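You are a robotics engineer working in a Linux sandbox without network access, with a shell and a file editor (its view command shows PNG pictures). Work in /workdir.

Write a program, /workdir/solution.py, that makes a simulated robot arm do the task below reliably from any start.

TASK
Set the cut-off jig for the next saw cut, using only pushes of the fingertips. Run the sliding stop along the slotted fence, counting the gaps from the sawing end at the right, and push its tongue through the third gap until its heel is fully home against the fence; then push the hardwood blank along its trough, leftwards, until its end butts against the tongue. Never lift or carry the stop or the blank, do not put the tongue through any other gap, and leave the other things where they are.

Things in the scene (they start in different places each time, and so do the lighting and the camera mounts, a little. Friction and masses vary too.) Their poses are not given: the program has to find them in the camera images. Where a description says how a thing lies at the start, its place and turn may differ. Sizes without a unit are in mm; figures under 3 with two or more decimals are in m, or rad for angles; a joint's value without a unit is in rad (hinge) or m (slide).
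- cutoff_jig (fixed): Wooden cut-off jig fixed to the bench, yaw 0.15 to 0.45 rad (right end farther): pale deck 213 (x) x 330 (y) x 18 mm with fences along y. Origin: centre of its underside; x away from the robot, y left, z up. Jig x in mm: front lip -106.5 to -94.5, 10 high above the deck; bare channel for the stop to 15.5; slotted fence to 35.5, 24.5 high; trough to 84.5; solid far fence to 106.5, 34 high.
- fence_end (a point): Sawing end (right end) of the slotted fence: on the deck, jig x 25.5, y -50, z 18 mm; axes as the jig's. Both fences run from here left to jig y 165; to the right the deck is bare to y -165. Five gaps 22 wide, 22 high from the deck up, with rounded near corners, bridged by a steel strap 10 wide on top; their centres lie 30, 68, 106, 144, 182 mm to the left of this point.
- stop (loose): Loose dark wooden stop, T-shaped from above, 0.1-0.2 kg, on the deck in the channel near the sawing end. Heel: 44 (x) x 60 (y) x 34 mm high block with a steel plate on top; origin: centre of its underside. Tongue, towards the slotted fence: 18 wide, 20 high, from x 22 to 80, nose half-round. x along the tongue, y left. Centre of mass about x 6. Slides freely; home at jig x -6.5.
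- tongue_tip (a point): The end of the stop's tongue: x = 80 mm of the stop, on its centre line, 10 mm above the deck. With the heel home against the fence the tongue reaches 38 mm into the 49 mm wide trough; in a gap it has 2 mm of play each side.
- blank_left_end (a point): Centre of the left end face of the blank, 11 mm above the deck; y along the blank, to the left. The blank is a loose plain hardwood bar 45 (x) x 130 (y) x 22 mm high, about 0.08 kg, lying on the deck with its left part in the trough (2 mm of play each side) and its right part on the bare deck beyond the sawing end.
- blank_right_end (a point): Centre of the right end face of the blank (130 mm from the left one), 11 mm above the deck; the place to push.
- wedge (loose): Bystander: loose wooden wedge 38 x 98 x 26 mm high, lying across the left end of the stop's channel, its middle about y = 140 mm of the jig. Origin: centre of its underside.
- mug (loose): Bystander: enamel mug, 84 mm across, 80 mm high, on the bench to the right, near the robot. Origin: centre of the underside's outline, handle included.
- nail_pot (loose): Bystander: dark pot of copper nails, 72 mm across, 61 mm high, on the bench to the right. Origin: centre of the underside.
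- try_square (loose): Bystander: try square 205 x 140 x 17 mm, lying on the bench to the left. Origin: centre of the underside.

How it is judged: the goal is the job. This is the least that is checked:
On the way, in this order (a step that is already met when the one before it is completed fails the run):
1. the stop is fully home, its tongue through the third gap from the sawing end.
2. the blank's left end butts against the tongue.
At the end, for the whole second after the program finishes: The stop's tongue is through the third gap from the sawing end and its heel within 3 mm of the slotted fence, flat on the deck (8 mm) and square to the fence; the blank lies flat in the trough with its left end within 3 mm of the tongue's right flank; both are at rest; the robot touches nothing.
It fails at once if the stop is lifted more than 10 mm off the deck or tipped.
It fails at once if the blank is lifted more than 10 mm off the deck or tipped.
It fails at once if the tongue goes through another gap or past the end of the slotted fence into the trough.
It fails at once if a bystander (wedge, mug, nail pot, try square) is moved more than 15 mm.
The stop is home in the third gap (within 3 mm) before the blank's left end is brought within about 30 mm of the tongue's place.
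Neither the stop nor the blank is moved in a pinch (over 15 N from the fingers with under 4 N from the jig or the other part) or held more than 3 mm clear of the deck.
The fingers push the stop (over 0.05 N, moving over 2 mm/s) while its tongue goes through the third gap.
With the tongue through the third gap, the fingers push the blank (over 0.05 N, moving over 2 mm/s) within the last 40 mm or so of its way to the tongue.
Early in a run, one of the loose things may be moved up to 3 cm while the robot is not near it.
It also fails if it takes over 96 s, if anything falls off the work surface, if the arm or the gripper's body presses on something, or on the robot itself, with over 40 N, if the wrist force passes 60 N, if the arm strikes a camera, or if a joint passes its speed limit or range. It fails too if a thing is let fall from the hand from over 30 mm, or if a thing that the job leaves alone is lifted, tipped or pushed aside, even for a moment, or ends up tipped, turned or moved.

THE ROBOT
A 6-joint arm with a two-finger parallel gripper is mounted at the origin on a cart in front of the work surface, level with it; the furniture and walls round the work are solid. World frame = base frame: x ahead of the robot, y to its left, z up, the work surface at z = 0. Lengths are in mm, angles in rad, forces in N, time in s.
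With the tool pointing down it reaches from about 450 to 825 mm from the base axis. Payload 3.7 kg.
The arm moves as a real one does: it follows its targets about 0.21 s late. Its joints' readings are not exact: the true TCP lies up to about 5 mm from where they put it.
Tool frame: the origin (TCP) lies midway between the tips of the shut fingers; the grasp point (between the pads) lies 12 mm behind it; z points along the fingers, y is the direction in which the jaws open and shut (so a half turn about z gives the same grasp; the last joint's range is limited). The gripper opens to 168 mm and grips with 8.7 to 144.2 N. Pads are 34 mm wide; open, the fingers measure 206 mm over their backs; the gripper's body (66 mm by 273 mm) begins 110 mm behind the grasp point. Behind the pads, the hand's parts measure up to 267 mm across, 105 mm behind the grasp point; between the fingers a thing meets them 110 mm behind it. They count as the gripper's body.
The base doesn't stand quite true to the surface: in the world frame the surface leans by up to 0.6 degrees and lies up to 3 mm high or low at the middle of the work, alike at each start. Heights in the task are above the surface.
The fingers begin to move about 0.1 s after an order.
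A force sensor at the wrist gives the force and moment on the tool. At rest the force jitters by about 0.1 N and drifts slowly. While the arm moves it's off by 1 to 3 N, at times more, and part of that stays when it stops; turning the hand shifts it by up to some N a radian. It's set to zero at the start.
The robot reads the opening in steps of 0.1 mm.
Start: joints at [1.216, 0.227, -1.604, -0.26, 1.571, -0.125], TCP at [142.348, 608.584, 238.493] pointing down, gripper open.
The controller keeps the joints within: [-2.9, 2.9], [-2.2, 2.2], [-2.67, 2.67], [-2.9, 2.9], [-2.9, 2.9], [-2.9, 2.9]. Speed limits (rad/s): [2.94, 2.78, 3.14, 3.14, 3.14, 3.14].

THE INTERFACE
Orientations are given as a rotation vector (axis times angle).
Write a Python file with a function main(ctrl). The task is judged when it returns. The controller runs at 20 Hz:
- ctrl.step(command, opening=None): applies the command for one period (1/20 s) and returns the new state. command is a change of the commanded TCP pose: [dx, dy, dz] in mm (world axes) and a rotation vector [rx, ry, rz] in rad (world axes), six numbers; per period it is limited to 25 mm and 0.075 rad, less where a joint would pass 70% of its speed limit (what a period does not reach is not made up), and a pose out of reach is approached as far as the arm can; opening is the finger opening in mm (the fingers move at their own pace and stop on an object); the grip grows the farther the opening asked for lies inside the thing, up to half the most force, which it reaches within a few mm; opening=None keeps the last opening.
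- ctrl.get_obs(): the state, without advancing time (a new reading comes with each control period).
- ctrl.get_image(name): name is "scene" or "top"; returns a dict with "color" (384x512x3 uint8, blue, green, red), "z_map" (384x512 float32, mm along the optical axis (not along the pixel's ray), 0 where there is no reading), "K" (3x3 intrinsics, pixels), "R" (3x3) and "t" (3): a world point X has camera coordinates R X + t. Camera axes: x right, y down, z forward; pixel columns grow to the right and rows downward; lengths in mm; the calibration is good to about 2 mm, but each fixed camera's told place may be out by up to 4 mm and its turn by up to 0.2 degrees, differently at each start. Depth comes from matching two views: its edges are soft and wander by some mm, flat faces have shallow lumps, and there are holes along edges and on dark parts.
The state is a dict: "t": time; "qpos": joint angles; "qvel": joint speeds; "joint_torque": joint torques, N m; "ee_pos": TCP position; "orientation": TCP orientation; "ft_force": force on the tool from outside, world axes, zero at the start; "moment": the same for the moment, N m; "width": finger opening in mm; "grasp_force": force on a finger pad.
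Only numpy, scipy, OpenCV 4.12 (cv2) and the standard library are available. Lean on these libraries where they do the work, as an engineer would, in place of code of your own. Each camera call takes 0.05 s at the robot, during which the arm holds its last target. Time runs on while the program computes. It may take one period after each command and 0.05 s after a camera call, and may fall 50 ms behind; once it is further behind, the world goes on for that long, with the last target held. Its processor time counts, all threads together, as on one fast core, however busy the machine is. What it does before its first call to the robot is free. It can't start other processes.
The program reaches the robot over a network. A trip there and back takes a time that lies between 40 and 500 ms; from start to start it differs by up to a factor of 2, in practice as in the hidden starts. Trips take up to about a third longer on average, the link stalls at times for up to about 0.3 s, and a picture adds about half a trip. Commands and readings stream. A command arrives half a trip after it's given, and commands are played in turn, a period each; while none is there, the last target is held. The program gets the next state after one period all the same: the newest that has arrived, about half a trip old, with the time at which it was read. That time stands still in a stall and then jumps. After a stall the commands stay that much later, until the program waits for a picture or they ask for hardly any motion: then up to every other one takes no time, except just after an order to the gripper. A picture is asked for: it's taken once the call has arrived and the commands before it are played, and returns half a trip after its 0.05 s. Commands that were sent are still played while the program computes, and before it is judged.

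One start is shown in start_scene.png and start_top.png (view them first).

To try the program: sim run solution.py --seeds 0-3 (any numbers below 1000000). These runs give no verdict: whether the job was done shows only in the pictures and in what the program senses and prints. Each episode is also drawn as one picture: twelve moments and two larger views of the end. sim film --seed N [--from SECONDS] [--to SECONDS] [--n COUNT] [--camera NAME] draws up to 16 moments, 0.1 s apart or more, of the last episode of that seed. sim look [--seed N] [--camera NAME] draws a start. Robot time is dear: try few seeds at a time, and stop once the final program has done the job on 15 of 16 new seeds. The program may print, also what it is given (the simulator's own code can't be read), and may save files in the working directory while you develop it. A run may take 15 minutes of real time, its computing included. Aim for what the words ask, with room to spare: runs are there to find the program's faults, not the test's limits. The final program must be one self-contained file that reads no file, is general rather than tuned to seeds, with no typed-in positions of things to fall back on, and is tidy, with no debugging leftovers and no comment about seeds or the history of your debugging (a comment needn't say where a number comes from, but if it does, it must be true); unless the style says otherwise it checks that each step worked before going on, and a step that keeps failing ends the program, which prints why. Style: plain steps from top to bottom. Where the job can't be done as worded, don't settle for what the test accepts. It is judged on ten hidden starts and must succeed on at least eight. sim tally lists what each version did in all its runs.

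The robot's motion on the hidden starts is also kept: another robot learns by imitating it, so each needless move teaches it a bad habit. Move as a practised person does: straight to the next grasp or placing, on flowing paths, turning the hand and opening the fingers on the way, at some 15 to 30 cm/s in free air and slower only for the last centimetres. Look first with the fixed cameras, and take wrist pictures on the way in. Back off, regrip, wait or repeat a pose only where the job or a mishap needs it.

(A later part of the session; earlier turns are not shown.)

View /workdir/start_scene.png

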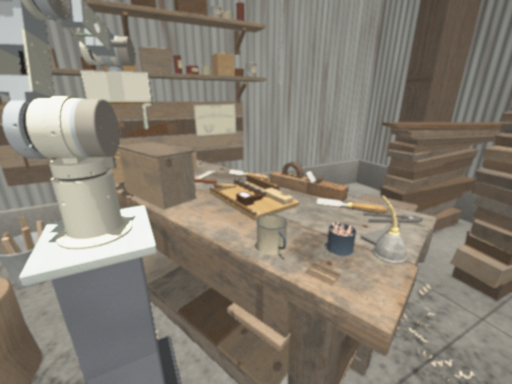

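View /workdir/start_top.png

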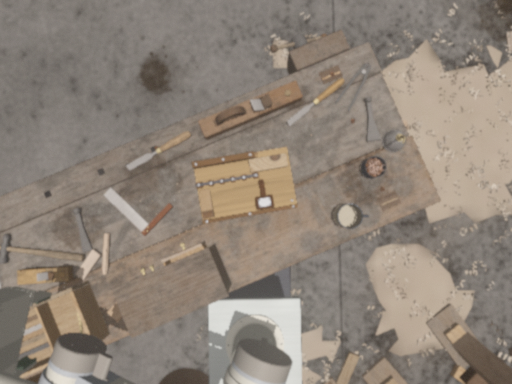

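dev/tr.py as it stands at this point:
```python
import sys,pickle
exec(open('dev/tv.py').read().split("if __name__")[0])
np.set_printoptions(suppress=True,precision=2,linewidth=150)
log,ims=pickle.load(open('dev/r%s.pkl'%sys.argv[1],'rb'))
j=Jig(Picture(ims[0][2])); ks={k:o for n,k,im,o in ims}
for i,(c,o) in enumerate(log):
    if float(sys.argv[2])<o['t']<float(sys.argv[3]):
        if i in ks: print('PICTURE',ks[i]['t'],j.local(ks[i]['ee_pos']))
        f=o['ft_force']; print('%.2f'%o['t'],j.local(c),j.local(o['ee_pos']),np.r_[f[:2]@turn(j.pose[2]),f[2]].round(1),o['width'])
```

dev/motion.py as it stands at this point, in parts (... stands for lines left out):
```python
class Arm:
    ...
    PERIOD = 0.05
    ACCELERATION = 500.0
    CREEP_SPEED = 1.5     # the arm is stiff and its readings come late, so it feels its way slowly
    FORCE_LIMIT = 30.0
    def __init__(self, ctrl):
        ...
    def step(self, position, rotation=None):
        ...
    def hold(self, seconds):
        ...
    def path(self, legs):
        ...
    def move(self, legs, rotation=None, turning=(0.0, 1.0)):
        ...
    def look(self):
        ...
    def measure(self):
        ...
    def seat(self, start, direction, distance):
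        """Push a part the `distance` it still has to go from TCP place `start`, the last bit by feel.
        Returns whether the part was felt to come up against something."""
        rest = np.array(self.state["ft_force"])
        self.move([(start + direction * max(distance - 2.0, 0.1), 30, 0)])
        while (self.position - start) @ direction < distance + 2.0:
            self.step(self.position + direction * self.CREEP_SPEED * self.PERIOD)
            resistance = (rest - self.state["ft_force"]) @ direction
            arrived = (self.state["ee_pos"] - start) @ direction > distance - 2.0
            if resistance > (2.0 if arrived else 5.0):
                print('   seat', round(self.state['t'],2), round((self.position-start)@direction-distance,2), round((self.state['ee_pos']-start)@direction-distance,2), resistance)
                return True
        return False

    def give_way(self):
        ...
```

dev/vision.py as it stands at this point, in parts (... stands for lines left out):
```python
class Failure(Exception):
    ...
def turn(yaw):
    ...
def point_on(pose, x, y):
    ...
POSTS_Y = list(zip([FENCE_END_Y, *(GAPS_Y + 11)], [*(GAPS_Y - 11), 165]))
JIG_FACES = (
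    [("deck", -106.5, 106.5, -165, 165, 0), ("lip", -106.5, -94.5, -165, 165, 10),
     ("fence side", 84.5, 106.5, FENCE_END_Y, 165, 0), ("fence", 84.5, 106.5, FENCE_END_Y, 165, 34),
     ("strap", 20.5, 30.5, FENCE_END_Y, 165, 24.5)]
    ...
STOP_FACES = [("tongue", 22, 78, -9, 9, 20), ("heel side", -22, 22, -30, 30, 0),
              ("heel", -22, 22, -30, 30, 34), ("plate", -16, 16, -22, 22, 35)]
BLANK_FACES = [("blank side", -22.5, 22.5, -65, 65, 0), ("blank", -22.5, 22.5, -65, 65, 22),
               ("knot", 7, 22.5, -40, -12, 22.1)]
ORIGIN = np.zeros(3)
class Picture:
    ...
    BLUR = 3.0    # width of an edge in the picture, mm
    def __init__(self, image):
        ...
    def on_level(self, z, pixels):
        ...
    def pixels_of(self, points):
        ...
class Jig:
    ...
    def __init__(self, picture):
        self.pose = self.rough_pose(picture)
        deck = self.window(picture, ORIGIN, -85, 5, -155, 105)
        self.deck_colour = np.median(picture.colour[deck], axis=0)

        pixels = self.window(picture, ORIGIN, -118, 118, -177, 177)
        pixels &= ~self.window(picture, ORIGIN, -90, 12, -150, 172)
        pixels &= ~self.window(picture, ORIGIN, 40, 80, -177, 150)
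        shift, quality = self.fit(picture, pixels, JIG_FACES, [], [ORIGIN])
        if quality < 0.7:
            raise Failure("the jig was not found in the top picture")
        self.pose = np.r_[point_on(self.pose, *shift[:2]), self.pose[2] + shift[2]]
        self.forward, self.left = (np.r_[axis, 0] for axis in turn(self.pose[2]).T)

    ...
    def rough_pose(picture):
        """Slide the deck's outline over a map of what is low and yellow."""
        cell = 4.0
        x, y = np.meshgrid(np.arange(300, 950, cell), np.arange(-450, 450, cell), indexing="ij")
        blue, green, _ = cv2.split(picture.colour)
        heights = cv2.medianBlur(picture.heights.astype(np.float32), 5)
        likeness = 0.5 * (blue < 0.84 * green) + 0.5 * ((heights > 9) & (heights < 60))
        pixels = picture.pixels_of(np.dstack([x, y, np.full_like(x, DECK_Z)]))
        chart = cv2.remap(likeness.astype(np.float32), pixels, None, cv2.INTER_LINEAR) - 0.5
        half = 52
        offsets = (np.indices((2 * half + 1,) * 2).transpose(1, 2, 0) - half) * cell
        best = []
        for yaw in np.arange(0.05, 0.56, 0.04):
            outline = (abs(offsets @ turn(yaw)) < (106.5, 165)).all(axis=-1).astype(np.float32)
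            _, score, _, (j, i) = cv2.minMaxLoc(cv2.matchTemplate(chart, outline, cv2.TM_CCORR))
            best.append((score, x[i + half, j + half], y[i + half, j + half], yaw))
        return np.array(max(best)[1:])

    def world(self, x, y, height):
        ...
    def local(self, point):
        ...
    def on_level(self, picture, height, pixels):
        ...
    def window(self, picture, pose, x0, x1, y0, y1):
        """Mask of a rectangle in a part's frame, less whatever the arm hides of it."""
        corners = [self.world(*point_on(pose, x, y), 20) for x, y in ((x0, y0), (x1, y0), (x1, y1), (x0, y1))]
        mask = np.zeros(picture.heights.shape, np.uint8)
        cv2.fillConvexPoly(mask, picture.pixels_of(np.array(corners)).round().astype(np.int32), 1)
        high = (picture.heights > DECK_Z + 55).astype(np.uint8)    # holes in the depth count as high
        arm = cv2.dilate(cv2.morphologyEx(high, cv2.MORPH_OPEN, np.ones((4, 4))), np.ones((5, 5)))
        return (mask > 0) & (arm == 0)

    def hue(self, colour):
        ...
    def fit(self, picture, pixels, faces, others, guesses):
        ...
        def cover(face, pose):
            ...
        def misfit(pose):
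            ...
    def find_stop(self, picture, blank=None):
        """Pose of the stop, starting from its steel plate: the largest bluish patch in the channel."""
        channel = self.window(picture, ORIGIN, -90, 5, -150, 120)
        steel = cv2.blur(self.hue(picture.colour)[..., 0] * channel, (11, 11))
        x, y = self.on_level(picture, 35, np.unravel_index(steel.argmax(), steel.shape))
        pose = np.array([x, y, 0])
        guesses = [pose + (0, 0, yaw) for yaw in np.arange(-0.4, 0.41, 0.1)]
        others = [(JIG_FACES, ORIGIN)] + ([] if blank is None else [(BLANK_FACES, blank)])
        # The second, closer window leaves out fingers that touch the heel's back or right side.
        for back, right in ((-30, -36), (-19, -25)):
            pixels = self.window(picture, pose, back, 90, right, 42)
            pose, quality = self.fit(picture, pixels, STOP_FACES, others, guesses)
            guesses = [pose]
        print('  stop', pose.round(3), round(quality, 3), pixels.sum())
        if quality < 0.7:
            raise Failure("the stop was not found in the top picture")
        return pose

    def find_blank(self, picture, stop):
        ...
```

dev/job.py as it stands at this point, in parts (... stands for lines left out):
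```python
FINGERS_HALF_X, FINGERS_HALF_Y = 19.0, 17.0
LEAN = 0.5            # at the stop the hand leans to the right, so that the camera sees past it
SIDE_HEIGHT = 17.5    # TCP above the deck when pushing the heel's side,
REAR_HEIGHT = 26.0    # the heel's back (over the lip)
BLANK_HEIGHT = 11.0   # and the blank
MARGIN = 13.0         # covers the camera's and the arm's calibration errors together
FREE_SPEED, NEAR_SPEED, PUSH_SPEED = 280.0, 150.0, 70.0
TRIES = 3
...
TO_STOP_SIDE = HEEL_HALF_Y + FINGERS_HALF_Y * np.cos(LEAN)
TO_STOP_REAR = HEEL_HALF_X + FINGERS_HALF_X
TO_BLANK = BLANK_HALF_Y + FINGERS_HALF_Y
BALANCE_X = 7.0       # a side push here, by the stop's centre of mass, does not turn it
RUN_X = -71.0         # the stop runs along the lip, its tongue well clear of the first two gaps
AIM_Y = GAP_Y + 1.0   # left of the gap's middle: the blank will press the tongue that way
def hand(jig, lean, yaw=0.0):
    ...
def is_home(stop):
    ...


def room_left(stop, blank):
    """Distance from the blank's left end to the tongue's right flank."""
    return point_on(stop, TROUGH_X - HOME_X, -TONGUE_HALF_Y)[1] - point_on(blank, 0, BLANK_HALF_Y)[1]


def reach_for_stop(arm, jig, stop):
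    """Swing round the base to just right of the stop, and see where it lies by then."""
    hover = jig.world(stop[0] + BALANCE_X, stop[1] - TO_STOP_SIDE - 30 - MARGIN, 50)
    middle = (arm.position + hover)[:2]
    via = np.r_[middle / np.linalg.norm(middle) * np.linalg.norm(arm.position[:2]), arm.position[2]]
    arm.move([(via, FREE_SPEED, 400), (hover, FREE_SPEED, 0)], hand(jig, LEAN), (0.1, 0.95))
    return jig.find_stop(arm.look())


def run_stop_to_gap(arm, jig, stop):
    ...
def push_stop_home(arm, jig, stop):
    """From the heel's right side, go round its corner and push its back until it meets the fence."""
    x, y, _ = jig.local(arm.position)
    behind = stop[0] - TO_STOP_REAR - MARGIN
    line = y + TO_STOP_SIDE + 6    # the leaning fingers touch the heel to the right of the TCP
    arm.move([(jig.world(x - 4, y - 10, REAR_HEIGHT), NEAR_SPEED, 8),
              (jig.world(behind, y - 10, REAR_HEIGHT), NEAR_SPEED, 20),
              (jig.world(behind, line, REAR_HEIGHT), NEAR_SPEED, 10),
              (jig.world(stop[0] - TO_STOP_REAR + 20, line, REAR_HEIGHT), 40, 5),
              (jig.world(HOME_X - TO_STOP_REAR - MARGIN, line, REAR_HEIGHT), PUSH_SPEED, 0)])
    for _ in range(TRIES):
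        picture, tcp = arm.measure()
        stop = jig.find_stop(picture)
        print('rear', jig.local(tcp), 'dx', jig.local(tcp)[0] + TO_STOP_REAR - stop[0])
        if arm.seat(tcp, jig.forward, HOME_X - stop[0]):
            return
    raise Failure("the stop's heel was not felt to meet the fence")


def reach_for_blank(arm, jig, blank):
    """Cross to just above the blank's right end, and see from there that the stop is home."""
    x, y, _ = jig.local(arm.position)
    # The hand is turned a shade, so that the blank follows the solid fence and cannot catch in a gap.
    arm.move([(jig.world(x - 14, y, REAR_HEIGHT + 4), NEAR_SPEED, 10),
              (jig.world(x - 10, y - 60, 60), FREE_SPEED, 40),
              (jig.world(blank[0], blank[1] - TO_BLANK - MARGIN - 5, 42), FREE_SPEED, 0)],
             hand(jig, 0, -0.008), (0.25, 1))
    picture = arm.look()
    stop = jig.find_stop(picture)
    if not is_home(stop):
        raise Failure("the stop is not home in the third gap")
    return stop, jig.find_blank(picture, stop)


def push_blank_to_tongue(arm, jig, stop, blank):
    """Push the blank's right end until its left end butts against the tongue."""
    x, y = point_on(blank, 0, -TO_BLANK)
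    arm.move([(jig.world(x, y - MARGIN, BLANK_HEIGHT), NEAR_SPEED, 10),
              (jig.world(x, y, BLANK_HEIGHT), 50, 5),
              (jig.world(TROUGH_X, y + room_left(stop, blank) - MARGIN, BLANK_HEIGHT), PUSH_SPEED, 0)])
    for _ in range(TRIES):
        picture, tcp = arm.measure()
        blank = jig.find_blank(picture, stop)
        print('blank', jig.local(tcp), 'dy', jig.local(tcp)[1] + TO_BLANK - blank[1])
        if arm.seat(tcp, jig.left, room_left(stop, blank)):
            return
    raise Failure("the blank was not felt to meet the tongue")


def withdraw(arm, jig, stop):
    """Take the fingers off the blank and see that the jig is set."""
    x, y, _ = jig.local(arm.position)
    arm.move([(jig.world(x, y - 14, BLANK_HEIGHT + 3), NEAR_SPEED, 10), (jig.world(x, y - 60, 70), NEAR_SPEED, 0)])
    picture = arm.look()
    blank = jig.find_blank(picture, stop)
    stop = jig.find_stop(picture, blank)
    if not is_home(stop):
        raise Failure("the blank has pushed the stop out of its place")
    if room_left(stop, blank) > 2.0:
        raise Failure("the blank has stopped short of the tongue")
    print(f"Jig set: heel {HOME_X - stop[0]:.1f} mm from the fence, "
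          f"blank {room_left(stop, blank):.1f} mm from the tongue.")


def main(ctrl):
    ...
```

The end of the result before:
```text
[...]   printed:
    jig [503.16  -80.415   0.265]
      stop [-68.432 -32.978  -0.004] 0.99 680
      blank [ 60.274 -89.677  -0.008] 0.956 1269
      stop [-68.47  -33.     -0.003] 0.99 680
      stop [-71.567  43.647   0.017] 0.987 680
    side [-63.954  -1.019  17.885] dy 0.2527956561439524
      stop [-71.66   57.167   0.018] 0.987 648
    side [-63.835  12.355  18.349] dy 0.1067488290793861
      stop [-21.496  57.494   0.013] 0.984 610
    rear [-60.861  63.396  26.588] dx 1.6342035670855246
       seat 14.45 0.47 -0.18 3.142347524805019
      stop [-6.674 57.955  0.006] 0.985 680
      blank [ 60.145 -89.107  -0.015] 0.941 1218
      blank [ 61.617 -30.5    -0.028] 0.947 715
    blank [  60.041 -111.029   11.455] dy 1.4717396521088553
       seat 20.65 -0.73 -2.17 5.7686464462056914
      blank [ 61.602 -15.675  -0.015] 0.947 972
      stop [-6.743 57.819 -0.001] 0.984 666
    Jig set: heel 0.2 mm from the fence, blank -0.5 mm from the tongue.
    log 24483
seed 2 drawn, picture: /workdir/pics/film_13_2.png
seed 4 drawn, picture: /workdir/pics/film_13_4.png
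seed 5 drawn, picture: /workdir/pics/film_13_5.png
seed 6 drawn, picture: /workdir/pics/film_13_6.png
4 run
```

```bash
cd /workdir; cat > dev/vb.py <<'E'
import sys,pickle
exec(open('dev/tv.py').read().split("if __name__")[0])
rows=[]
for key in sys.argv[1:]:
    log,ims=pickle.load(open('dev/r%s.pkl'%key,'rb')); j=Jig(Picture(ims[0][2])); p=Picture(ims[6][2]); s=j.find_stop(Picture(ims[5][2])); b=j.find_blank(p,s)
    im=dict(ims[6][2]); h=j.hue(p.colour); r=[]
    m=j.window(p,ORIGIN,-300,300,-300,300)
    for c in (im['color'],np.repeat(np.clip(60+5*h[...,:1],0,255),3,2).astype(np.uint8),np.repeat(np.clip(128+6*h[...,1:],0,255),3,2).astype(np.uint8)):
        c=c.copy(); c[~m]//=2
        im['color']=c; r.append(rect(j,im,None,b,3)[60:360,330:900])
    rows.append(np.hstack(r))
cv2.imwrite('dev/a.png',np.vstack(rows))
E
python3 dev/vb.py 35233 24483 14632 29075 >/dev/null; python3 dev/tr.py 24483 19.4 21.3
```

View /workdir/dev/a.png

```text
19.45 [  60.01 -107.24   11.12] [  59.93 -110.81   11.37] [-0.2 -0.1  0.2] 0.438
19.47 [  60.02 -105.81   11.18] [  59.93 -110.78   11.37] [-0.2 -0.   0.1] 0.438
19.55 [  60.02 -104.38   11.23] [  59.95 -110.65   11.39] [-0.2  0.  -0. ] 0.438
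19.60 [  60.03 -102.96   11.28] [  59.97 -110.6    11.4 ] [-0.2 -0.1  0.2] 0.438
19.62 [  60.03 -101.53   11.33] [  59.98 -110.55   11.41] [-0.2 -0.1  0.1] 0.438
19.70 [  60.03 -100.1    11.38] [  59.99 -110.23   11.42] [-0.2 -0.2  0.2] 0.438
19.74 [ 60.04 -98.71  11.43] [  59.97 -109.78   11.42] [-0.3 -0.5  0.2] 0.438
19.79 [ 60.04 -98.14  11.45] [  59.95 -108.93   11.42] [-0.1 -0.6 -0.2] 0.438
19.83 [ 60.04 -98.07  11.45] [  59.95 -108.01   11.45] [-0.3 -0.4 -0.3] 0.438
19.88 [ 60.04 -97.99  11.45] [  59.98 -106.98   11.52] [ 0.1 -0.2 -0.3] 0.438
19.94 [ 60.04 -97.92  11.45] [  60.07 -105.19   11.68] [-0.3  0.1 -0.3] 0.438
20.00 [ 60.04 -97.84  11.45] [  60.14 -103.58   11.81] [-0.1  0.2  0.7] 0.438
20.05 [ 60.04 -97.77  11.45] [  60.19 -102.18   11.9 ] [-0.   0.5  0.3] 0.438
20.09 [ 60.04 -97.69  11.45] [  60.21 -101.06   11.96] [-0.4  0.2  0. ] 0.438
20.14 [ 60.04 -97.62  11.45] [ 60.24 -99.91  12.02] [-0.1  0.4  0.2] 0.438
20.15 [ 60.04 -97.54  11.45] [ 60.24 -99.75  12.03] [-0.2  0.6  0.3] 0.438
20.15 [ 60.04 -97.47  11.45] [ 60.24 -99.75  12.03] [-0.2  0.6  0.3] 0.438
20.15 [ 60.04 -97.39  11.45] [ 60.24 -99.75  12.03] [-0.2  0.6  0.3] 0.438
20.34 [ 60.04 -97.32  11.45] [ 60.3  -98.35  12.21] [-0.4 -2.4 -0.1] 0.438
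20.40 [ 60.04 -97.24  11.45] [ 60.21 -98.35  12.19] [-0.3 -3.  -0. ] 0.438
20.44 [ 60.04 -97.17  11.45] [ 60.16 -98.35  12.18] [ 0.1 -3.4  0. ] 0.438
20.50 [ 60.04 -97.09  11.45] [ 60.11 -98.35  12.18] [ 0.  -3.8  0.1] 0.438
20.55 [ 60.04 -97.02  11.45] [ 60.08 -98.34  12.18] [ 0.1 -4.5  0.1] 0.438
20.57 [ 60.04 -96.94  11.45] [ 60.07 -98.34  12.2 ] [ 0.3 -4.9  0.2] 0.438
20.65 [ 60.04 -96.87  11.45] [ 60.06 -98.32  12.26] [ 0.3 -5.8 -0. ] 0.438
20.68 [ 60.04 -97.47  11.56] [ 60.06 -98.31  12.3 ] [ 0.4 -5.9 -0. ] 0.438
20.73 [ 60.04 -99.26  11.89] [ 60.06 -98.3   12.35] [ 0.5 -6.3  0.1] 0.438
20.80 [  60.04 -102.24   12.43] [ 60.05 -98.3   12.41] [ 0.5 -6.8  0. ] 0.438
20.85 [  60.04 -106.31   13.38] [ 60.04 -98.29  12.45] [ 0.5 -7.1  0. ] 0.438
20.89 [  60.04 -110.61   15.55] [ 60.03 -98.29  12.47] [ 0.5 -7.3  0. ] 0.438
20.95 [  60.04 -115.02   19.27] [ 60.02 -98.28  12.51] [ 0.7 -7.5  0. ] 0.438
20.99 [  60.04 -119.55   24.57] [ 60.01 -98.28  12.53] [ 0.6 -7.5 -0. ] 0.438
21.03 [  60.04 -124.24   30.28] [ 60.02 -98.28  12.54] [ 0.6 -7.5 -0.2] 0.438
21.08 [  60.04 -128.93   35.99] [ 60.02 -98.29  12.54] [ 0.4 -6.5 -0.2] 0.438
21.12 [  60.04 -133.62   41.7 ] [ 60.02 -98.37  12.56] [-0.2 -1.7 -0.3] 0.438
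21.20 [  60.04 -138.31   47.41] [ 60.29 -99.48  12.89] [-0.6  1.5 -0.8] 0.438
21.24 [  60.04 -143.     53.12] [  60.37 -101.63   13.56] [-0.2  1.8 -0.8] 0.438
Traceback (most recent call last):
  File "/workdir/dev/vb.py", line 10, in <module>
    im['color']=c; r.append(rect(j,im,None,b,3)[60:360,330:900])
                            ~~~~^^^^^^^^^^^^^^^
  File "<string>", line 6, in rect
AttributeError: 'Jig' object has no attribute 'z'
```

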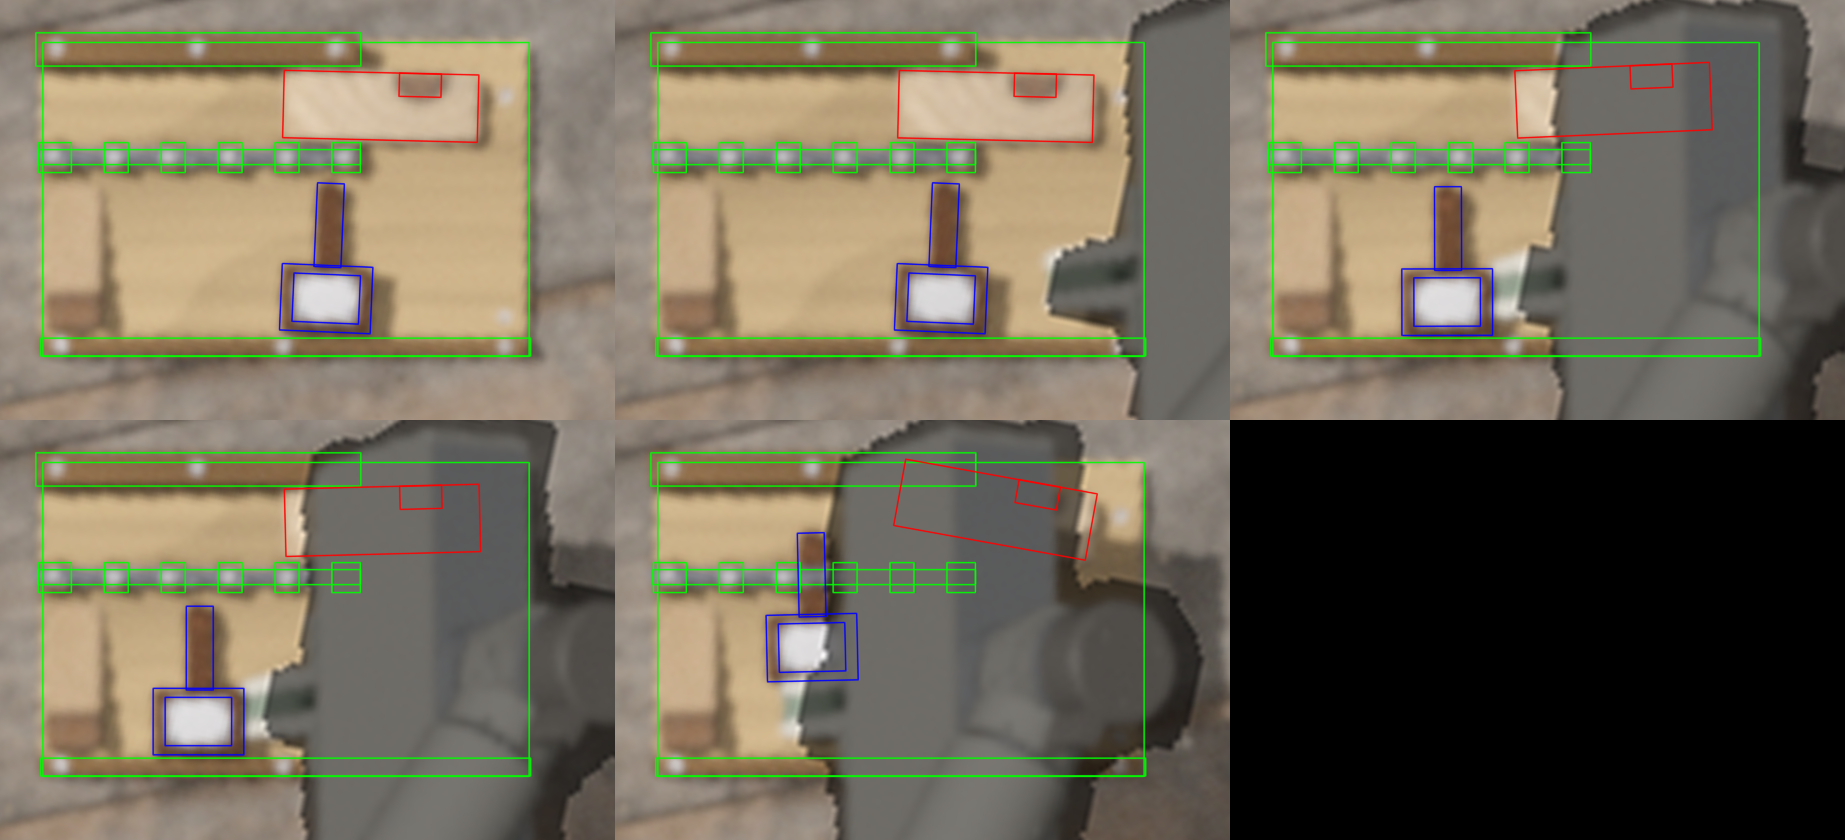

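```bash
cd /workdir; sed -i 's/j\.z/DECK_Z/g' dev/tv.py; python3 dev/vb.py 35233 24483 14632 29075 >/dev/null; python3 dev/tr.py 24483 18.6 19.5
```

View /workdir/dev/a.png

```text
18.66 [  60.   -110.62   11.  ] [  59.76 -138.11   11.67] [-0.2 -0.5  0.5] 0.438
18.71 [  60.   -110.62   11.  ] [  59.81 -134.63   11.64] [ 0.3 -0.8  0.8] 0.438
18.74 [  60.   -110.62   11.  ] [  59.84 -132.32   11.62] [-0.2 -0.5  0.5] 0.438
18.78 [  60.   -110.62   11.  ] [  59.87 -129.42   11.6 ] [-0.1 -0.1  1.1] 0.438
18.86 [  60.   -110.62   11.  ] [  59.95 -124.21   11.58] [-0.8 -0.1  0.3] 0.438
18.88 [  60.   -110.62   11.  ] [  59.98 -122.49   11.58] [-0.9  0.2  0.3] 0.438
PICTURE 19.3 [  60.04 -111.03   11.45]
19.35 [  60.   -110.05   11.02] [  59.96 -110.96   11.39] [-0.2 -0.1  0.3] 0.438
19.40 [  60.01 -108.67   11.07] [  59.93 -110.88   11.37] [-0.3 -0.1  0.4] 0.438
19.45 [  60.01 -107.24   11.12] [  59.93 -110.81   11.37] [-0.2 -0.1  0.2] 0.438
19.47 [  60.02 -105.81   11.18] [  59.93 -110.78   11.37] [-0.2 -0.   0.1] 0.438
```

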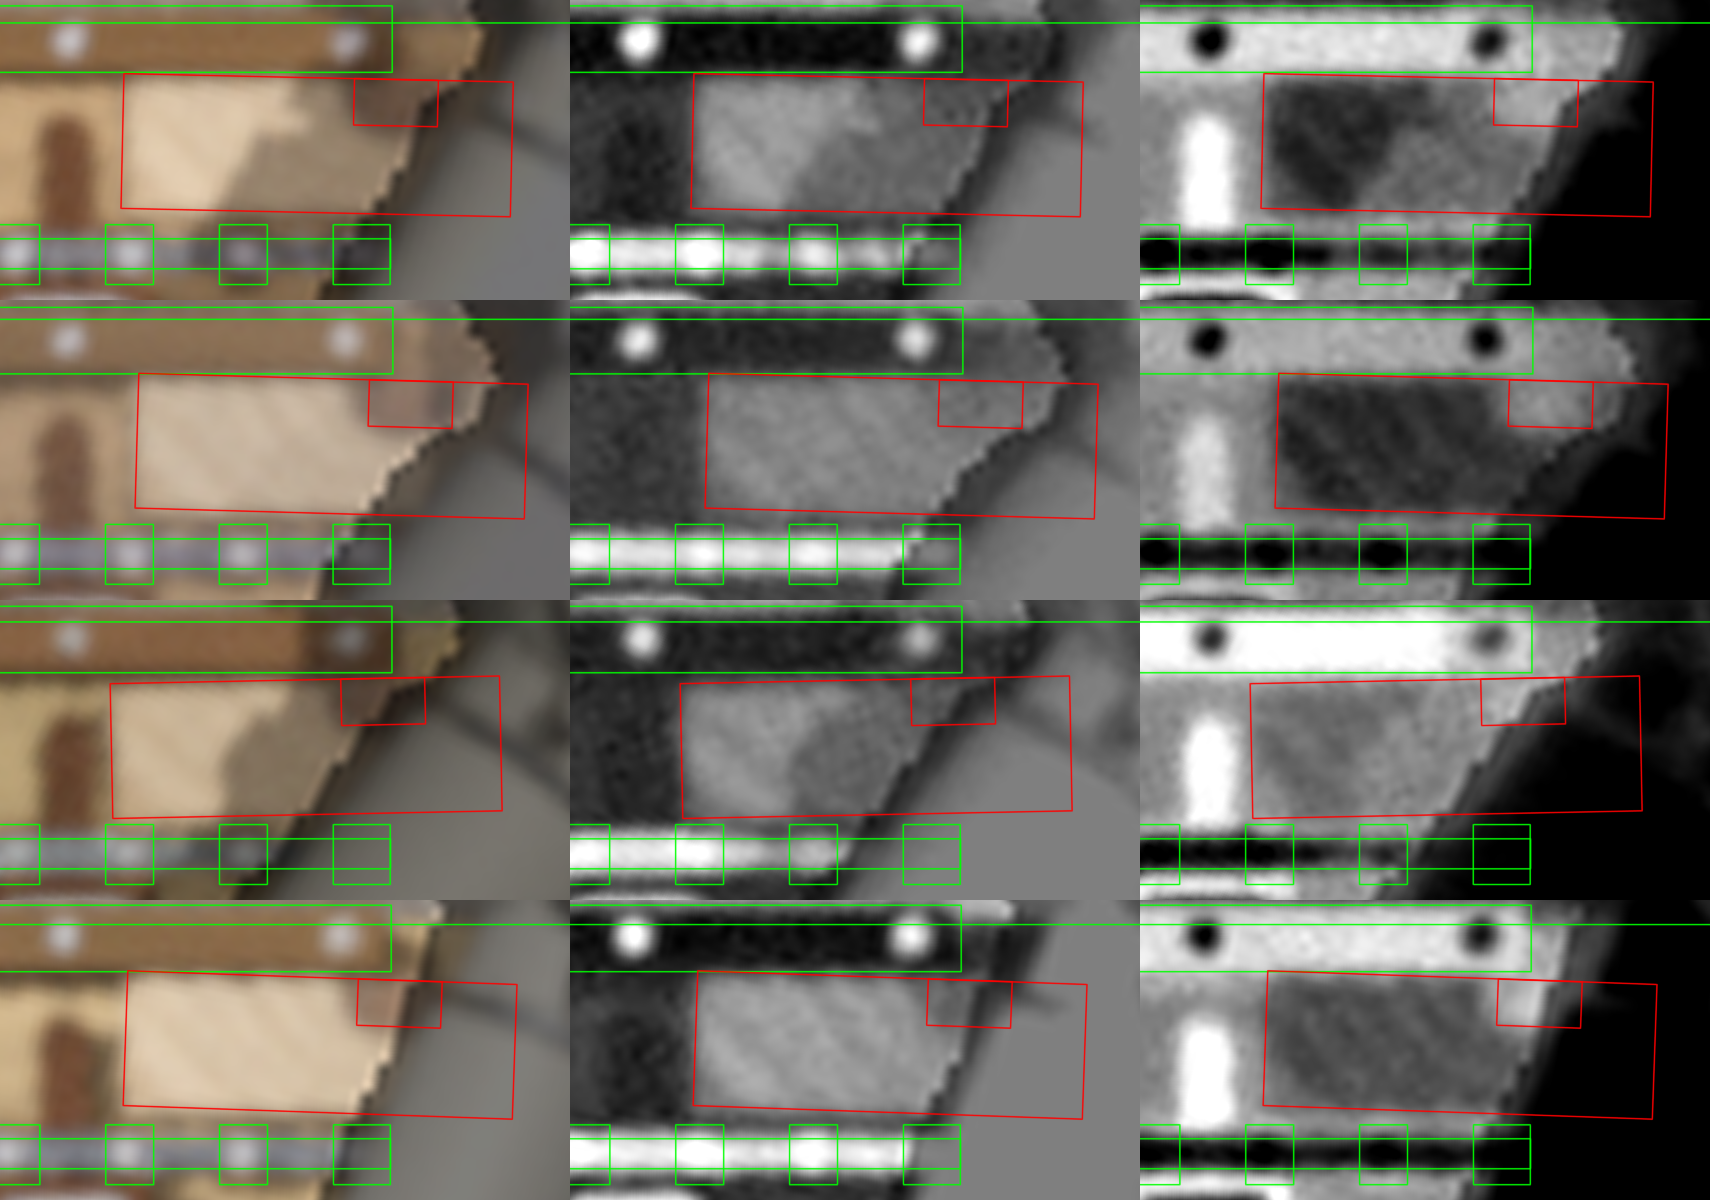

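```bash
cd /workdir; python3 - <<'E'
import re
s=''.join(open(f'dev/{n}.py').read() for n in ('head','vision','motion','job'))
s=re.sub(r"^ *print\('.*\n","",s,flags=re.M)
s=s.replace("@ direction < distance + 2.0:","@ direction < distance + 3.0:")
s=s.replace('''        if quality < 0.7:
            raise Failure("the blank''','''        if quality < 0.5 or abs(pose[0] - TROUGH_X) > 15:
            raise Failure("the blank''')
s=s.replace('''        if arm.seat(tcp, jig.forward, HOME_X - stop[0]):''','''        if HOME_X - stop[0] > 2 * MARGIN or abs(stop[1] - GAP_Y) > 6:
            raise Failure("the tongue has not gone into the third gap")
        if arm.seat(tcp, jig.forward, HOME_X - stop[0]):''')
s=s.replace('''        if arm.seat(tcp, jig.left,''','''        if room_left(stop, blank) > 2 * MARGIN:
            raise Failure("the blank has not moved with the fingers")
        if arm.seat(tcp, jig.left,''')
s=s.replace('''def reach_for_stop(''','''def follow(name, before, now):
    """The newer of two sightings of a part; says so if the part has been moved in between."""
    shift = np.linalg.norm((now - before)[:2])
    if shift > 5:
        print(f"The {name} has been moved by {shift:.0f} mm; following it.")
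    return now


def reach_for_stop(''')
s=s.replace("return jig.find_stop(arm.look())",'return follow("stop", stop, jig.find_stop(arm.look()))')
s=s.replace("return stop, jig.find_blank(picture, stop)",'return stop, follow("blank", blank, jig.find_blank(picture, stop))')
s=s.replace('''f"Jig set: heel''','''f"Jig set. By the camera: heel''')
s=s.replace('''        best = []
''','''        matches = []
''').replace("best.append","matches.append").replace("max(best)","max(matches)")
s=s.replace('''        high = (picture.heights > DECK_Z + 55).astype(np.uint8)    # holes in the depth count as high''','''        high = (picture.heights > DECK_Z + 55).astype(np.uint8)    # holes in the depth count as high''')
open('solution.py','w').write(s)
E
cat solution.py; sim run solution.py --seeds 100-103
```

```text
"""Set the cut-off jig: push the stop home in the third gap, then the blank up to its tongue.

The top camera locates the jig, the stop and the blank by fitting their outlines to the picture.
Each push halts a little short of its goal; a picture then gives the distance still to go from
part to jig, so that the errors of the camera's and the arm's calibration drop out.
Lengths are in mm.  A pose in the plane is (x, y, yaw); heights are measured from the deck.
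"""
import cv2
import numpy as np
from scipy.optimize import least_squares
from scipy.spatial.transform import Rotation
from scipy.special import ndtr

cv2.setNumThreads(1)

# The jig and its parts, in the jig's frame.
DECK_Z = 18.0 + 2.5    # the deck's thickness, and the bench's height as the arm found it by touch
FENCE_END_Y = -50.0
GAPS_Y = FENCE_END_Y + np.array([30.0, 68.0, 106.0, 144.0, 182.0])
GAP_Y = GAPS_Y[2]
HOME_X = -6.5
TROUGH_X = 60.0
HEEL_HALF_X, HEEL_HALF_Y = 22.0, 30.0
TONGUE_HALF_Y, TONGUE_TIP_X = 9.0, 80.0
BLANK_HALF_Y = 65.0


class Failure(Exception):
    """A step of the job did not work."""


# ---------------------------------------------------------------- seeing

def turn(yaw):
    return np.array([[np.cos(yaw), -np.sin(yaw)], [np.sin(yaw), np.cos(yaw)]])


def point_on(pose, x, y):
    """Where the point (x, y) of a thing lies, given the thing's pose."""
    return pose[:2] + turn(pose[2]) @ (x, y)


# A face is (material, x0, x1, y0, y1, height): a level rectangle in its owner's frame.
POSTS_Y = list(zip([FENCE_END_Y, *(GAPS_Y + 11)], [*(GAPS_Y - 11), 165]))
JIG_FACES = (
    [("deck", -106.5, 106.5, -165, 165, 0), ("lip", -106.5, -94.5, -165, 165, 10),
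     ("fence side", 84.5, 106.5, FENCE_END_Y, 165, 0), ("fence", 84.5, 106.5, FENCE_END_Y, 165, 34),
     ("strap", 20.5, 30.5, FENCE_END_Y, 165, 24.5)]
    + [("post", 15.5, 35.5, a, b, 22) for a, b in POSTS_Y]
    + [("screw", 22, 29, (a + b) / 2 - 3.5, (a + b) / 2 + 3.5, 26) for a, b in POSTS_Y])
STOP_FACES = [("tongue", 22, 78, -9, 9, 20), ("heel side", -22, 22, -30, 30, 0),
              ("heel", -22, 22, -30, 30, 34), ("plate", -16, 16, -22, 22, 35)]
BLANK_FACES = [("blank side", -22.5, 22.5, -65, 65, 0), ("blank", -22.5, 22.5, -65, 65, 22),
               ("knot", 7, 22.5, -40, -12, 22.1)]
ORIGIN = np.zeros(3)


class Picture:
    """One picture from the top camera."""

    BLUR = 3.0    # width of an edge in the picture, mm

    def __init__(self, image):
        self.image = image
        self.colour = image["color"].astype(np.float32)
        self.eye = -image["R"].T @ image["t"]
        rows, cols = np.indices(image["z_map"].shape, dtype=np.float32)
        to_world = (np.linalg.inv(image["K"]).T @ image["R"]).astype(np.float32)
        self.rays = np.dstack([cols, rows, np.ones_like(rows)]) @ to_world
        self.heights = self.eye[2] + self.rays[..., 2] * image["z_map"]

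    def on_level(self, z, pixels):
        """World x, y at which the pixels' rays meet the level z."""
        rays = self.rays[pixels]
        return self.eye[:2] + rays[..., :2] * ((z - self.eye[2]) / rays[..., 2:])

    def pixels_of(self, points):
        """Column and row of world points."""
        seen = (points @ self.image["R"].T + self.image["t"]) @ self.image["K"].T
        return (seen[..., :2] / seen[..., 2:]).astype(np.float32)


class Jig:
    """The jig's place in the world, and the search for the parts that lie on it."""

    def __init__(self, picture):
        self.pose = self.rough_pose(picture)
        deck = self.window(picture, ORIGIN, -85, 5, -155, 105)
        self.deck_colour = np.median(picture.colour[deck], axis=0)

        pixels = self.window(picture, ORIGIN, -118, 118, -177, 177)
        pixels &= ~self.window(picture, ORIGIN, -90, 12, -150, 172)
        pixels &= ~self.window(picture, ORIGIN, 40, 80, -177, 150)
        shift, quality = self.fit(picture, pixels, JIG_FACES, [], [ORIGIN])
        if quality < 0.7:
            raise Failure("the jig was not found in the top picture")
        self.pose = np.r_[point_on(self.pose, *shift[:2]), self.pose[2] + shift[2]]
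        self.forward, self.left = (np.r_[axis, 0] for axis in turn(self.pose[2]).T)

    @staticmethod
    def rough_pose(picture):
        """Slide the deck's outline over a map of what is low and yellow."""
        cell = 4.0
        x, y = np.meshgrid(np.arange(300, 950, cell), np.arange(-450, 450, cell), indexing="ij")
        blue, green, _ = cv2.split(picture.colour)
        heights = cv2.medianBlur(picture.heights.astype(np.float32), 5)
        likeness = 0.5 * (blue < 0.84 * green) + 0.5 * ((heights > 9) & (heights < 60))
        pixels = picture.pixels_of(np.dstack([x, y, np.full_like(x, DECK_Z)]))
        chart = cv2.remap(likeness.astype(np.float32), pixels, None, cv2.INTER_LINEAR) - 0.5
        half = 52
        offsets = (np.indices((2 * half + 1,) * 2).transpose(1, 2, 0) - half) * cell
        matches = []
        for yaw in np.arange(0.05, 0.56, 0.04):
            outline = (abs(offsets @ turn(yaw)) < (106.5, 165)).all(axis=-1).astype(np.float32)
            _, score, _, (j, i) = cv2.minMaxLoc(cv2.matchTemplate(chart, outline, cv2.TM_CCORR))
            matches.append((score, x[i + half, j + half], y[i + half, j + half], yaw))
        return np.array(max(matches)[1:])

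    def world(self, x, y, height):
        return np.r_[point_on(self.pose, x, y), DECK_Z + height]

    def local(self, point):
        return np.r_[(point[:2] - self.pose[:2]) @ turn(self.pose[2]), point[2] - DECK_Z]

    def on_level(self, picture, height, pixels):
        return (picture.on_level(DECK_Z + height, pixels) - self.pose[:2]) @ turn(self.pose[2])

    def window(self, picture, pose, x0, x1, y0, y1):
        """Mask of a rectangle in a part's frame, less whatever the arm hides of it."""
        corners = [self.world(*point_on(pose, x, y), 20) for x, y in ((x0, y0), (x1, y0), (x1, y1), (x0, y1))]
        mask = np.zeros(picture.heights.shape, np.uint8)
        cv2.fillConvexPoly(mask, picture.pixels_of(np.array(corners)).round().astype(np.int32), 1)
        high = (picture.heights > DECK_Z + 55).astype(np.uint8)    # holes in the depth count as high
        arm = cv2.dilate(cv2.morphologyEx(high, cv2.MORPH_OPEN, np.ones((4, 4))), np.ones((5, 5)))
        return (mask > 0) & (arm == 0)

    def hue(self, colour):
        """Blue and red beyond the deck's own mix: both are zero on the deck, lit or shaded."""
        return (colour - colour[..., 1:2] * self.deck_colour / self.deck_colour[1])[..., ::2]

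    def fit(self, picture, pixels, faces, others, guesses):
        """Pose at which the faces, drawn among the fixed `others` [(faces, pose)], best match the
        pixels, and the share of the pixels' variation in hue that is explained thereby."""
        seen = self.hue(picture.colour[pixels])
        if len(seen) < 100:
            raise Failure("the top camera's view is blocked")
        layers = [(face, None) for face in faces] + [(face, at) for group, at in others for face in group]
        layers.sort(key=lambda layer: -layer[0][5])
        levels = {h: self.on_level(picture, h, pixels) for h in {face[5] for face, _ in layers}}
        materials = sorted({face[0] for face, _ in layers})

        def cover(face, pose):
            _, x0, x1, y0, y1, height = face
            x, y = ((levels[height] - pose[:2]) @ turn(pose[2])).T
            edge = lambda distance: ndtr(distance / picture.BLUR)
            return (edge(x - x0) - edge(x - x1)) * (edge(y - y0) - edge(y - y1))

        fixed = [None if at is None else cover(face, at) for face, at in layers]

        def misfit(pose):
            shares = np.zeros((len(materials) + 1, len(seen)))
            shares[-1] = 1
            for (face, _), known in zip(layers, fixed):
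                part = shares[-1] * (cover(face, pose) if known is None else known)
                shares[materials.index(face[0])] += part
                shares[-1] -= part
            hues = np.linalg.solve(shares @ shares.T + 0.05 * np.eye(len(shares)), shares @ seen)
            return (shares.T @ hues - seen).ravel()

        start = min(guesses, key=lambda pose: np.abs(misfit(pose)).sum())
        step = np.array([1, 1, 0.01])
        result = least_squares(lambda p: misfit(start + p * step), np.zeros(3), loss="soft_l1", f_scale=4,
                               ftol=1e-3, max_nfev=14)
        return start + result.x * step, 1 - np.mean(result.fun ** 2) / np.mean(np.var(seen, axis=0))

    def find_stop(self, picture, blank=None):
        """Pose of the stop, starting from its steel plate: the largest bluish patch in the channel."""
        channel = self.window(picture, ORIGIN, -90, 5, -150, 120)
        steel = cv2.blur(self.hue(picture.colour)[..., 0] * channel, (11, 11))
        x, y = self.on_level(picture, 35, np.unravel_index(steel.argmax(), steel.shape))
        pose = np.array([x, y, 0])
        guesses = [pose + (0, 0, yaw) for yaw in np.arange(-0.4, 0.41, 0.1)]
        others = [(JIG_FACES, ORIGIN)] + ([] if blank is None else [(BLANK_FACES, blank)])
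        # The second, closer window leaves out fingers that touch the heel's back or right side.
        for back, right in ((-30, -36), (-19, -25)):
            pixels = self.window(picture, pose, back, 90, right, 42)
            pose, quality = self.fit(picture, pixels, STOP_FACES, others, guesses)
            guesses = [pose]
        if quality < 0.7:
            raise Failure("the stop was not found in the top picture")
        return pose

    def find_blank(self, picture, stop):
        """Pose of the blank's centre."""
        pixels = self.window(picture, ORIGIN, 30, 90, -162, 70)
        guesses = [np.array([TROUGH_X, y, 0]) for y in np.arange(-130, 0, 8)]
        pose, quality = self.fit(picture, pixels, BLANK_FACES, [(JIG_FACES, ORIGIN), (STOP_FACES, stop)], guesses)
        if quality < 0.5 or abs(pose[0] - TROUGH_X) > 15:
            raise Failure("the blank was not found in the top picture")
        return pose


# ---------------------------------------------------------------- moving

class Arm:
    """Streams smooth paths to the controller and keeps track of the commanded pose."""

    PERIOD = 0.05
    ACCELERATION = 500.0
    CREEP_SPEED = 1.5     # the arm is stiff and its readings come late, so it feels its way slowly
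    FORCE_LIMIT = 30.0

    def __init__(self, ctrl):
        self.ctrl = ctrl
        self.state = ctrl.get_obs()
        self.position = np.array(self.state["ee_pos"], float)
        self.rotation = Rotation.from_rotvec(self.state["orientation"])

    def step(self, position, rotation=None):
        """Command one period, with the fingers shut."""
        rotation = self.rotation if rotation is None else rotation
        command = np.r_[position - self.position, (rotation * self.rotation.inv()).as_rotvec()]
        self.state = self.ctrl.step(command, 0.0)
        self.position, self.rotation = np.array(position, float), rotation
        if np.linalg.norm(self.state["ft_force"]) > self.FORCE_LIMIT:
            self.give_way()
            raise Failure("the fingers met too much resistance")

    def hold(self, seconds):
        for _ in range(round(seconds / self.PERIOD)):
            self.step(self.position)

    def path(self, legs):
        """Positions, one per period, along legs of (end point, speed, rounding of the corner there)."""
        corners = [self.position] + [np.asarray(leg[0], float) for leg in legs]
        points, limits, start = [corners[0][None]], [[0.0]], corners[0]
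        for i, (_, speed, rounding) in enumerate(legs, 1):
            back = corners[i - 1] - corners[i]
            ahead = corners[min(i + 1, len(legs))] - corners[i]
            enter, leave = (corners[i] + v * min(0.5, rounding / max(np.linalg.norm(v), 1e-9)) for v in (back, ahead))
            t = np.linspace(0, 1, 61)[1:, None]
            points += [start + t * (enter - start), (1 - t) ** 2 * enter + 2 * t * (1 - t) * corners[i] + t ** 2 * leave]
            limits.append(np.full(2 * len(t), speed))
            start = leave
        points, limits = np.vstack(points), np.concatenate(limits)
        distinct = np.r_[True, np.linalg.norm(np.diff(points, axis=0), axis=1) > 1e-6]
        points, speeds = points[distinct], limits[distinct]
        strides = np.diff(points, axis=0)
        lengths = np.linalg.norm(strides, axis=1)
        bends = np.linalg.norm(np.diff(strides / lengths[:, None], axis=0), axis=1) * 2 / (lengths[1:] + lengths[:-1])
        speeds[1:-1] = np.minimum(speeds[1:-1], np.sqrt(self.ACCELERATION / (bends + 1e-9)))
        speeds[-1] = 0
        gains = 2 * self.ACCELERATION * lengths
        for i in range(len(lengths)):
            speeds[i + 1] = min(speeds[i + 1], np.sqrt(speeds[i] ** 2 + gains[i]))
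        for i in reversed(range(len(lengths))):
            speeds[i] = min(speeds[i], np.sqrt(speeds[i + 1] ** 2 + gains[i]))
        times = np.r_[0, np.cumsum(2 * lengths / (speeds[1:] + speeds[:-1]))]
        ticks = np.linspace(0, times[-1], int(times[-1] / self.PERIOD) + 2)[1:]
        return np.column_stack([np.interp(ticks, times, axis) for axis in points.T])

    def move(self, legs, rotation=None, turning=(0.0, 1.0)):
        """Follow the legs, turning the hand to `rotation` during the given share of the time."""
        positions = self.path(legs)
        first = self.rotation
        swing = np.zeros(3) if rotation is None else (rotation * first.inv()).as_rotvec()
        for i, position in enumerate(positions, 1):
            t = np.interp(i / len(positions), turning, (0, 1))
            self.step(position, Rotation.from_rotvec(swing * t * t * (3 - 2 * t)) * first)

    def look(self):
        picture = Picture(self.ctrl.get_image("top"))
        self.state = self.ctrl.get_obs()
        return picture

    def measure(self):
        """A picture taken once the arm has caught up with its commands, and the TCP's place in it."""
        self.hold(0.35)
        return self.look(), np.array(self.state["ee_pos"], float)

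    def seat(self, start, direction, distance):
        """Push a part the `distance` it still has to go from TCP place `start`, the last bit by feel.
        Returns whether the part was felt to come up against something."""
        rest = np.array(self.state["ft_force"])
        self.move([(start + direction * max(distance - 2.0, 0.1), 30, 0)])
        while (self.position - start) @ direction < distance + 3.0:
            self.step(self.position + direction * self.CREEP_SPEED * self.PERIOD)
            resistance = (rest - self.state["ft_force"]) @ direction
            arrived = (self.state["ee_pos"] - start) @ direction > distance - 2.0
            if resistance > (2.0 if arrived else 5.0):
                return True
        return False

    def give_way(self):
        """Draw back from whatever the fingers press on."""
        force = np.array(self.state["ft_force"])
        target = self.state["ee_pos"] + 5 * force / np.linalg.norm(force)
        for position in np.linspace(self.position, target, 4)[1:]:
            self.ctrl.step(np.r_[position - self.position, 0, 0, 0])
            self.position = position


# ---------------------------------------------------------------- the job

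# The shut fingers are a flat-sided pusher, held with the jaws along the jig's x.
FINGERS_HALF_X, FINGERS_HALF_Y = 19.0, 17.0
LEAN = 0.5            # at the stop the hand leans to the right, so that the camera sees past it
SIDE_HEIGHT = 17.5    # TCP above the deck when pushing the heel's side,
REAR_HEIGHT = 26.0    # the heel's back (over the lip)
BLANK_HEIGHT = 11.0   # and the blank
MARGIN = 13.0         # covers the camera's and the arm's calibration errors together
FREE_SPEED, NEAR_SPEED, PUSH_SPEED = 280.0, 150.0, 70.0
TRIES = 3

# From the TCP to the middle of a part, with the fingers touching it.
TO_STOP_SIDE = HEEL_HALF_Y + FINGERS_HALF_Y * np.cos(LEAN)
TO_STOP_REAR = HEEL_HALF_X + FINGERS_HALF_X
TO_BLANK = BLANK_HALF_Y + FINGERS_HALF_Y

BALANCE_X = 7.0       # a side push here, by the stop's centre of mass, does not turn it
RUN_X = -71.0         # the stop runs along the lip, its tongue well clear of the first two gaps
AIM_Y = GAP_Y + 1.0   # left of the gap's middle: the blank will press the tongue that way


def hand(jig, lean, yaw=0.0):
    """Orientation of the hand, leaning to the jig's right."""
    down = Rotation.from_matrix([[0, 1, 0], [1, 0, 0], [0, 0, -1]])
    return Rotation.from_euler("ZX", [jig.pose[2] + yaw, lean]) * down


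def is_home(stop):
    return stop[0] > HOME_X - 2.5 and abs(stop[1] - GAP_Y) < 5 and abs(stop[2]) < 0.08


def room_left(stop, blank):
    """Distance from the blank's left end to the tongue's right flank."""
    return point_on(stop, TROUGH_X - HOME_X, -TONGUE_HALF_Y)[1] - point_on(blank, 0, BLANK_HALF_Y)[1]


def follow(name, before, now):
    """The newer of two sightings of a part; says so if the part has been moved in between."""
    shift = np.linalg.norm((now - before)[:2])
    if shift > 5:
        print(f"The {name} has been moved by {shift:.0f} mm; following it.")
    return now


def reach_for_stop(arm, jig, stop):
    """Swing round the base to just right of the stop, and see where it lies by then."""
    hover = jig.world(stop[0] + BALANCE_X, stop[1] - TO_STOP_SIDE - 30 - MARGIN, 50)
    middle = (arm.position + hover)[:2]
    via = np.r_[middle / np.linalg.norm(middle) * np.linalg.norm(arm.position[:2]), arm.position[2]]
    arm.move([(via, FREE_SPEED, 400), (hover, FREE_SPEED, 0)], hand(jig, LEAN), (0.1, 0.95))
    return follow("stop", stop, jig.find_stop(arm.look()))


def run_stop_to_gap(arm, jig, stop):
    """Push the heel's right side until the tongue faces the third gap."""
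    x, y = stop[0] + BALANCE_X, stop[1] - TO_STOP_SIDE
    halt = AIM_Y - TO_STOP_SIDE - MARGIN
    arm.move([(jig.world(x, y - MARGIN, SIDE_HEIGHT), NEAR_SPEED, 12),
              (jig.world(x, y, SIDE_HEIGHT), PUSH_SPEED, 5),
              (jig.world(RUN_X + BALANCE_X, y + (halt - y) / 3, SIDE_HEIGHT), PUSH_SPEED, 5),
              (jig.world(RUN_X + BALANCE_X, halt, SIDE_HEIGHT), PUSH_SPEED, 0)])
    for _ in range(TRIES + 1):
        picture, tcp = arm.measure()
        stop = jig.find_stop(picture)
        if stop[1] > GAP_Y - 1.0:
            break
        arm.move([(tcp + jig.left * (AIM_Y - stop[1]), 40, 0)])
    if abs(stop[1] - GAP_Y) > 4 or abs(point_on(stop, TONGUE_TIP_X, 0)[1] - GAP_Y) > 6:
        raise Failure("the tongue could not be lined up with the third gap")
    return stop


def push_stop_home(arm, jig, stop):
    """From the heel's right side, go round its corner and push its back until it meets the fence."""
    x, y, _ = jig.local(arm.position)
    behind = stop[0] - TO_STOP_REAR - MARGIN
    line = y + TO_STOP_SIDE + 6    # the leaning fingers touch the heel to the right of the TCP
    arm.move([(jig.world(x - 4, y - 10, REAR_HEIGHT), NEAR_SPEED, 8),
              (jig.world(behind, y - 10, REAR_HEIGHT), NEAR_SPEED, 20),
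              (jig.world(behind, line, REAR_HEIGHT), NEAR_SPEED, 10),
              (jig.world(stop[0] - TO_STOP_REAR + 20, line, REAR_HEIGHT), 40, 5),
              (jig.world(HOME_X - TO_STOP_REAR - MARGIN, line, REAR_HEIGHT), PUSH_SPEED, 0)])
    for _ in range(TRIES):
        picture, tcp = arm.measure()
        stop = jig.find_stop(picture)
        if HOME_X - stop[0] > 2 * MARGIN or abs(stop[1] - GAP_Y) > 6:
            raise Failure("the tongue has not gone into the third gap")
        if arm.seat(tcp, jig.forward, HOME_X - stop[0]):
            return
    raise Failure("the stop's heel was not felt to meet the fence")


def reach_for_blank(arm, jig, blank):
    """Cross to just above the blank's right end, and see from there that the stop is home."""
    x, y, _ = jig.local(arm.position)
    # The hand is turned a shade, so that the blank follows the solid fence and cannot catch in a gap.
    arm.move([(jig.world(x - 14, y, REAR_HEIGHT + 4), NEAR_SPEED, 10),
              (jig.world(x - 10, y - 60, 60), FREE_SPEED, 40),
              (jig.world(blank[0], blank[1] - TO_BLANK - MARGIN - 5, 42), FREE_SPEED, 0)],
             hand(jig, 0, -0.008), (0.25, 1))
    picture = arm.look()
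    stop = jig.find_stop(picture)
    if not is_home(stop):
        raise Failure("the stop is not home in the third gap")
    return stop, follow("blank", blank, jig.find_blank(picture, stop))


def push_blank_to_tongue(arm, jig, stop, blank):
    """Push the blank's right end until its left end butts against the tongue."""
    x, y = point_on(blank, 0, -TO_BLANK)
    arm.move([(jig.world(x, y - MARGIN, BLANK_HEIGHT), NEAR_SPEED, 10),
              (jig.world(x, y, BLANK_HEIGHT), 50, 5),
              (jig.world(TROUGH_X, y + room_left(stop, blank) - MARGIN, BLANK_HEIGHT), PUSH_SPEED, 0)])
    for _ in range(TRIES):
        picture, tcp = arm.measure()
        blank = jig.find_blank(picture, stop)
        if room_left(stop, blank) > 2 * MARGIN:
            raise Failure("the blank has not moved with the fingers")
        if arm.seat(tcp, jig.left, room_left(stop, blank)):
            return
    raise Failure("the blank was not felt to meet the tongue")


def withdraw(arm, jig, stop):
    """Take the fingers off the blank and see that the jig is set."""
    x, y, _ = jig.local(arm.position)
    arm.move([(jig.world(x, y - 14, BLANK_HEIGHT + 3), NEAR_SPEED, 10), (jig.world(x, y - 60, 70), NEAR_SPEED, 0)])
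    picture = arm.look()
    blank = jig.find_blank(picture, stop)
    stop = jig.find_stop(picture, blank)
    if not is_home(stop):
        raise Failure("the blank has pushed the stop out of its place")
    if room_left(stop, blank) > 2.0:
        raise Failure("the blank has stopped short of the tongue")
    print(f"Jig set. By the camera: heel {HOME_X - stop[0]:.1f} mm from the fence, "
          f"blank {room_left(stop, blank):.1f} mm from the tongue.")


def main(ctrl):
    arm = Arm(ctrl)
    try:
        picture = arm.look()
        jig = Jig(picture)
        stop = jig.find_stop(picture)
        blank = jig.find_blank(picture, stop)

        stop = reach_for_stop(arm, jig, stop)
        stop = run_stop_to_gap(arm, jig, stop)
        push_stop_home(arm, jig, stop)
        stop, blank = reach_for_blank(arm, jig, blank)
        push_blank_to_tongue(arm, jig, stop, blank)
        withdraw(arm, jig, stop)
    except Failure as failure:
        print(f"Gave up: {failure}.")
seed 100: ran (23.97 s, 0.16 s of it while the program computed)
  peaks (forces smoothed over 0.04 s; joint_speed as a share of its limit): {'wrist_N': 14.45, 'joint_speed': 0.26}
  printed:
    Jig set. By the camera: heel -0.3 mm from the fence, blank -0.7 mm from the tongue.
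seed 101: ran (24.07 s, 0.13 s of it while the program computed)
  peaks (forces smoothed over 0.04 s; joint_speed as a share of its limit): {'wrist_N': 11.96, 'joint_speed': 0.29}
  printed:
    Jig set. By the camera: heel -0.1 mm from the fence, blank -1.7 mm from the tongue.
seed 102: ran (1.99 s, 0.17 s of it while the program computed)
  peaks (forces smoothed over 0.04 s; joint_speed as a share of its limit): {'wrist_N': 0.04, 'joint_speed': 0.0}
  printed:
    Gave up: the jig was not found in the top picture.
seed 103: ran (23.99 s, 0.17 s of it while the program computed)
  peaks (forces smoothed over 0.04 s; joint_speed as a share of its limit): {'wrist_N': 6.04, 'joint_speed': 0.28}
  printed:
    Jig set. By the camera: heel 1.5 mm from the fence, blank -1.2 mm from the tongue.
seed 100 drawn, picture: /workdir/pics/film_17_100.png
seed 101 drawn, picture: /workdir/pics/film_17_101.png
seed 103 drawn, picture: /workdir/pics/film_17_103.png
4 run
```

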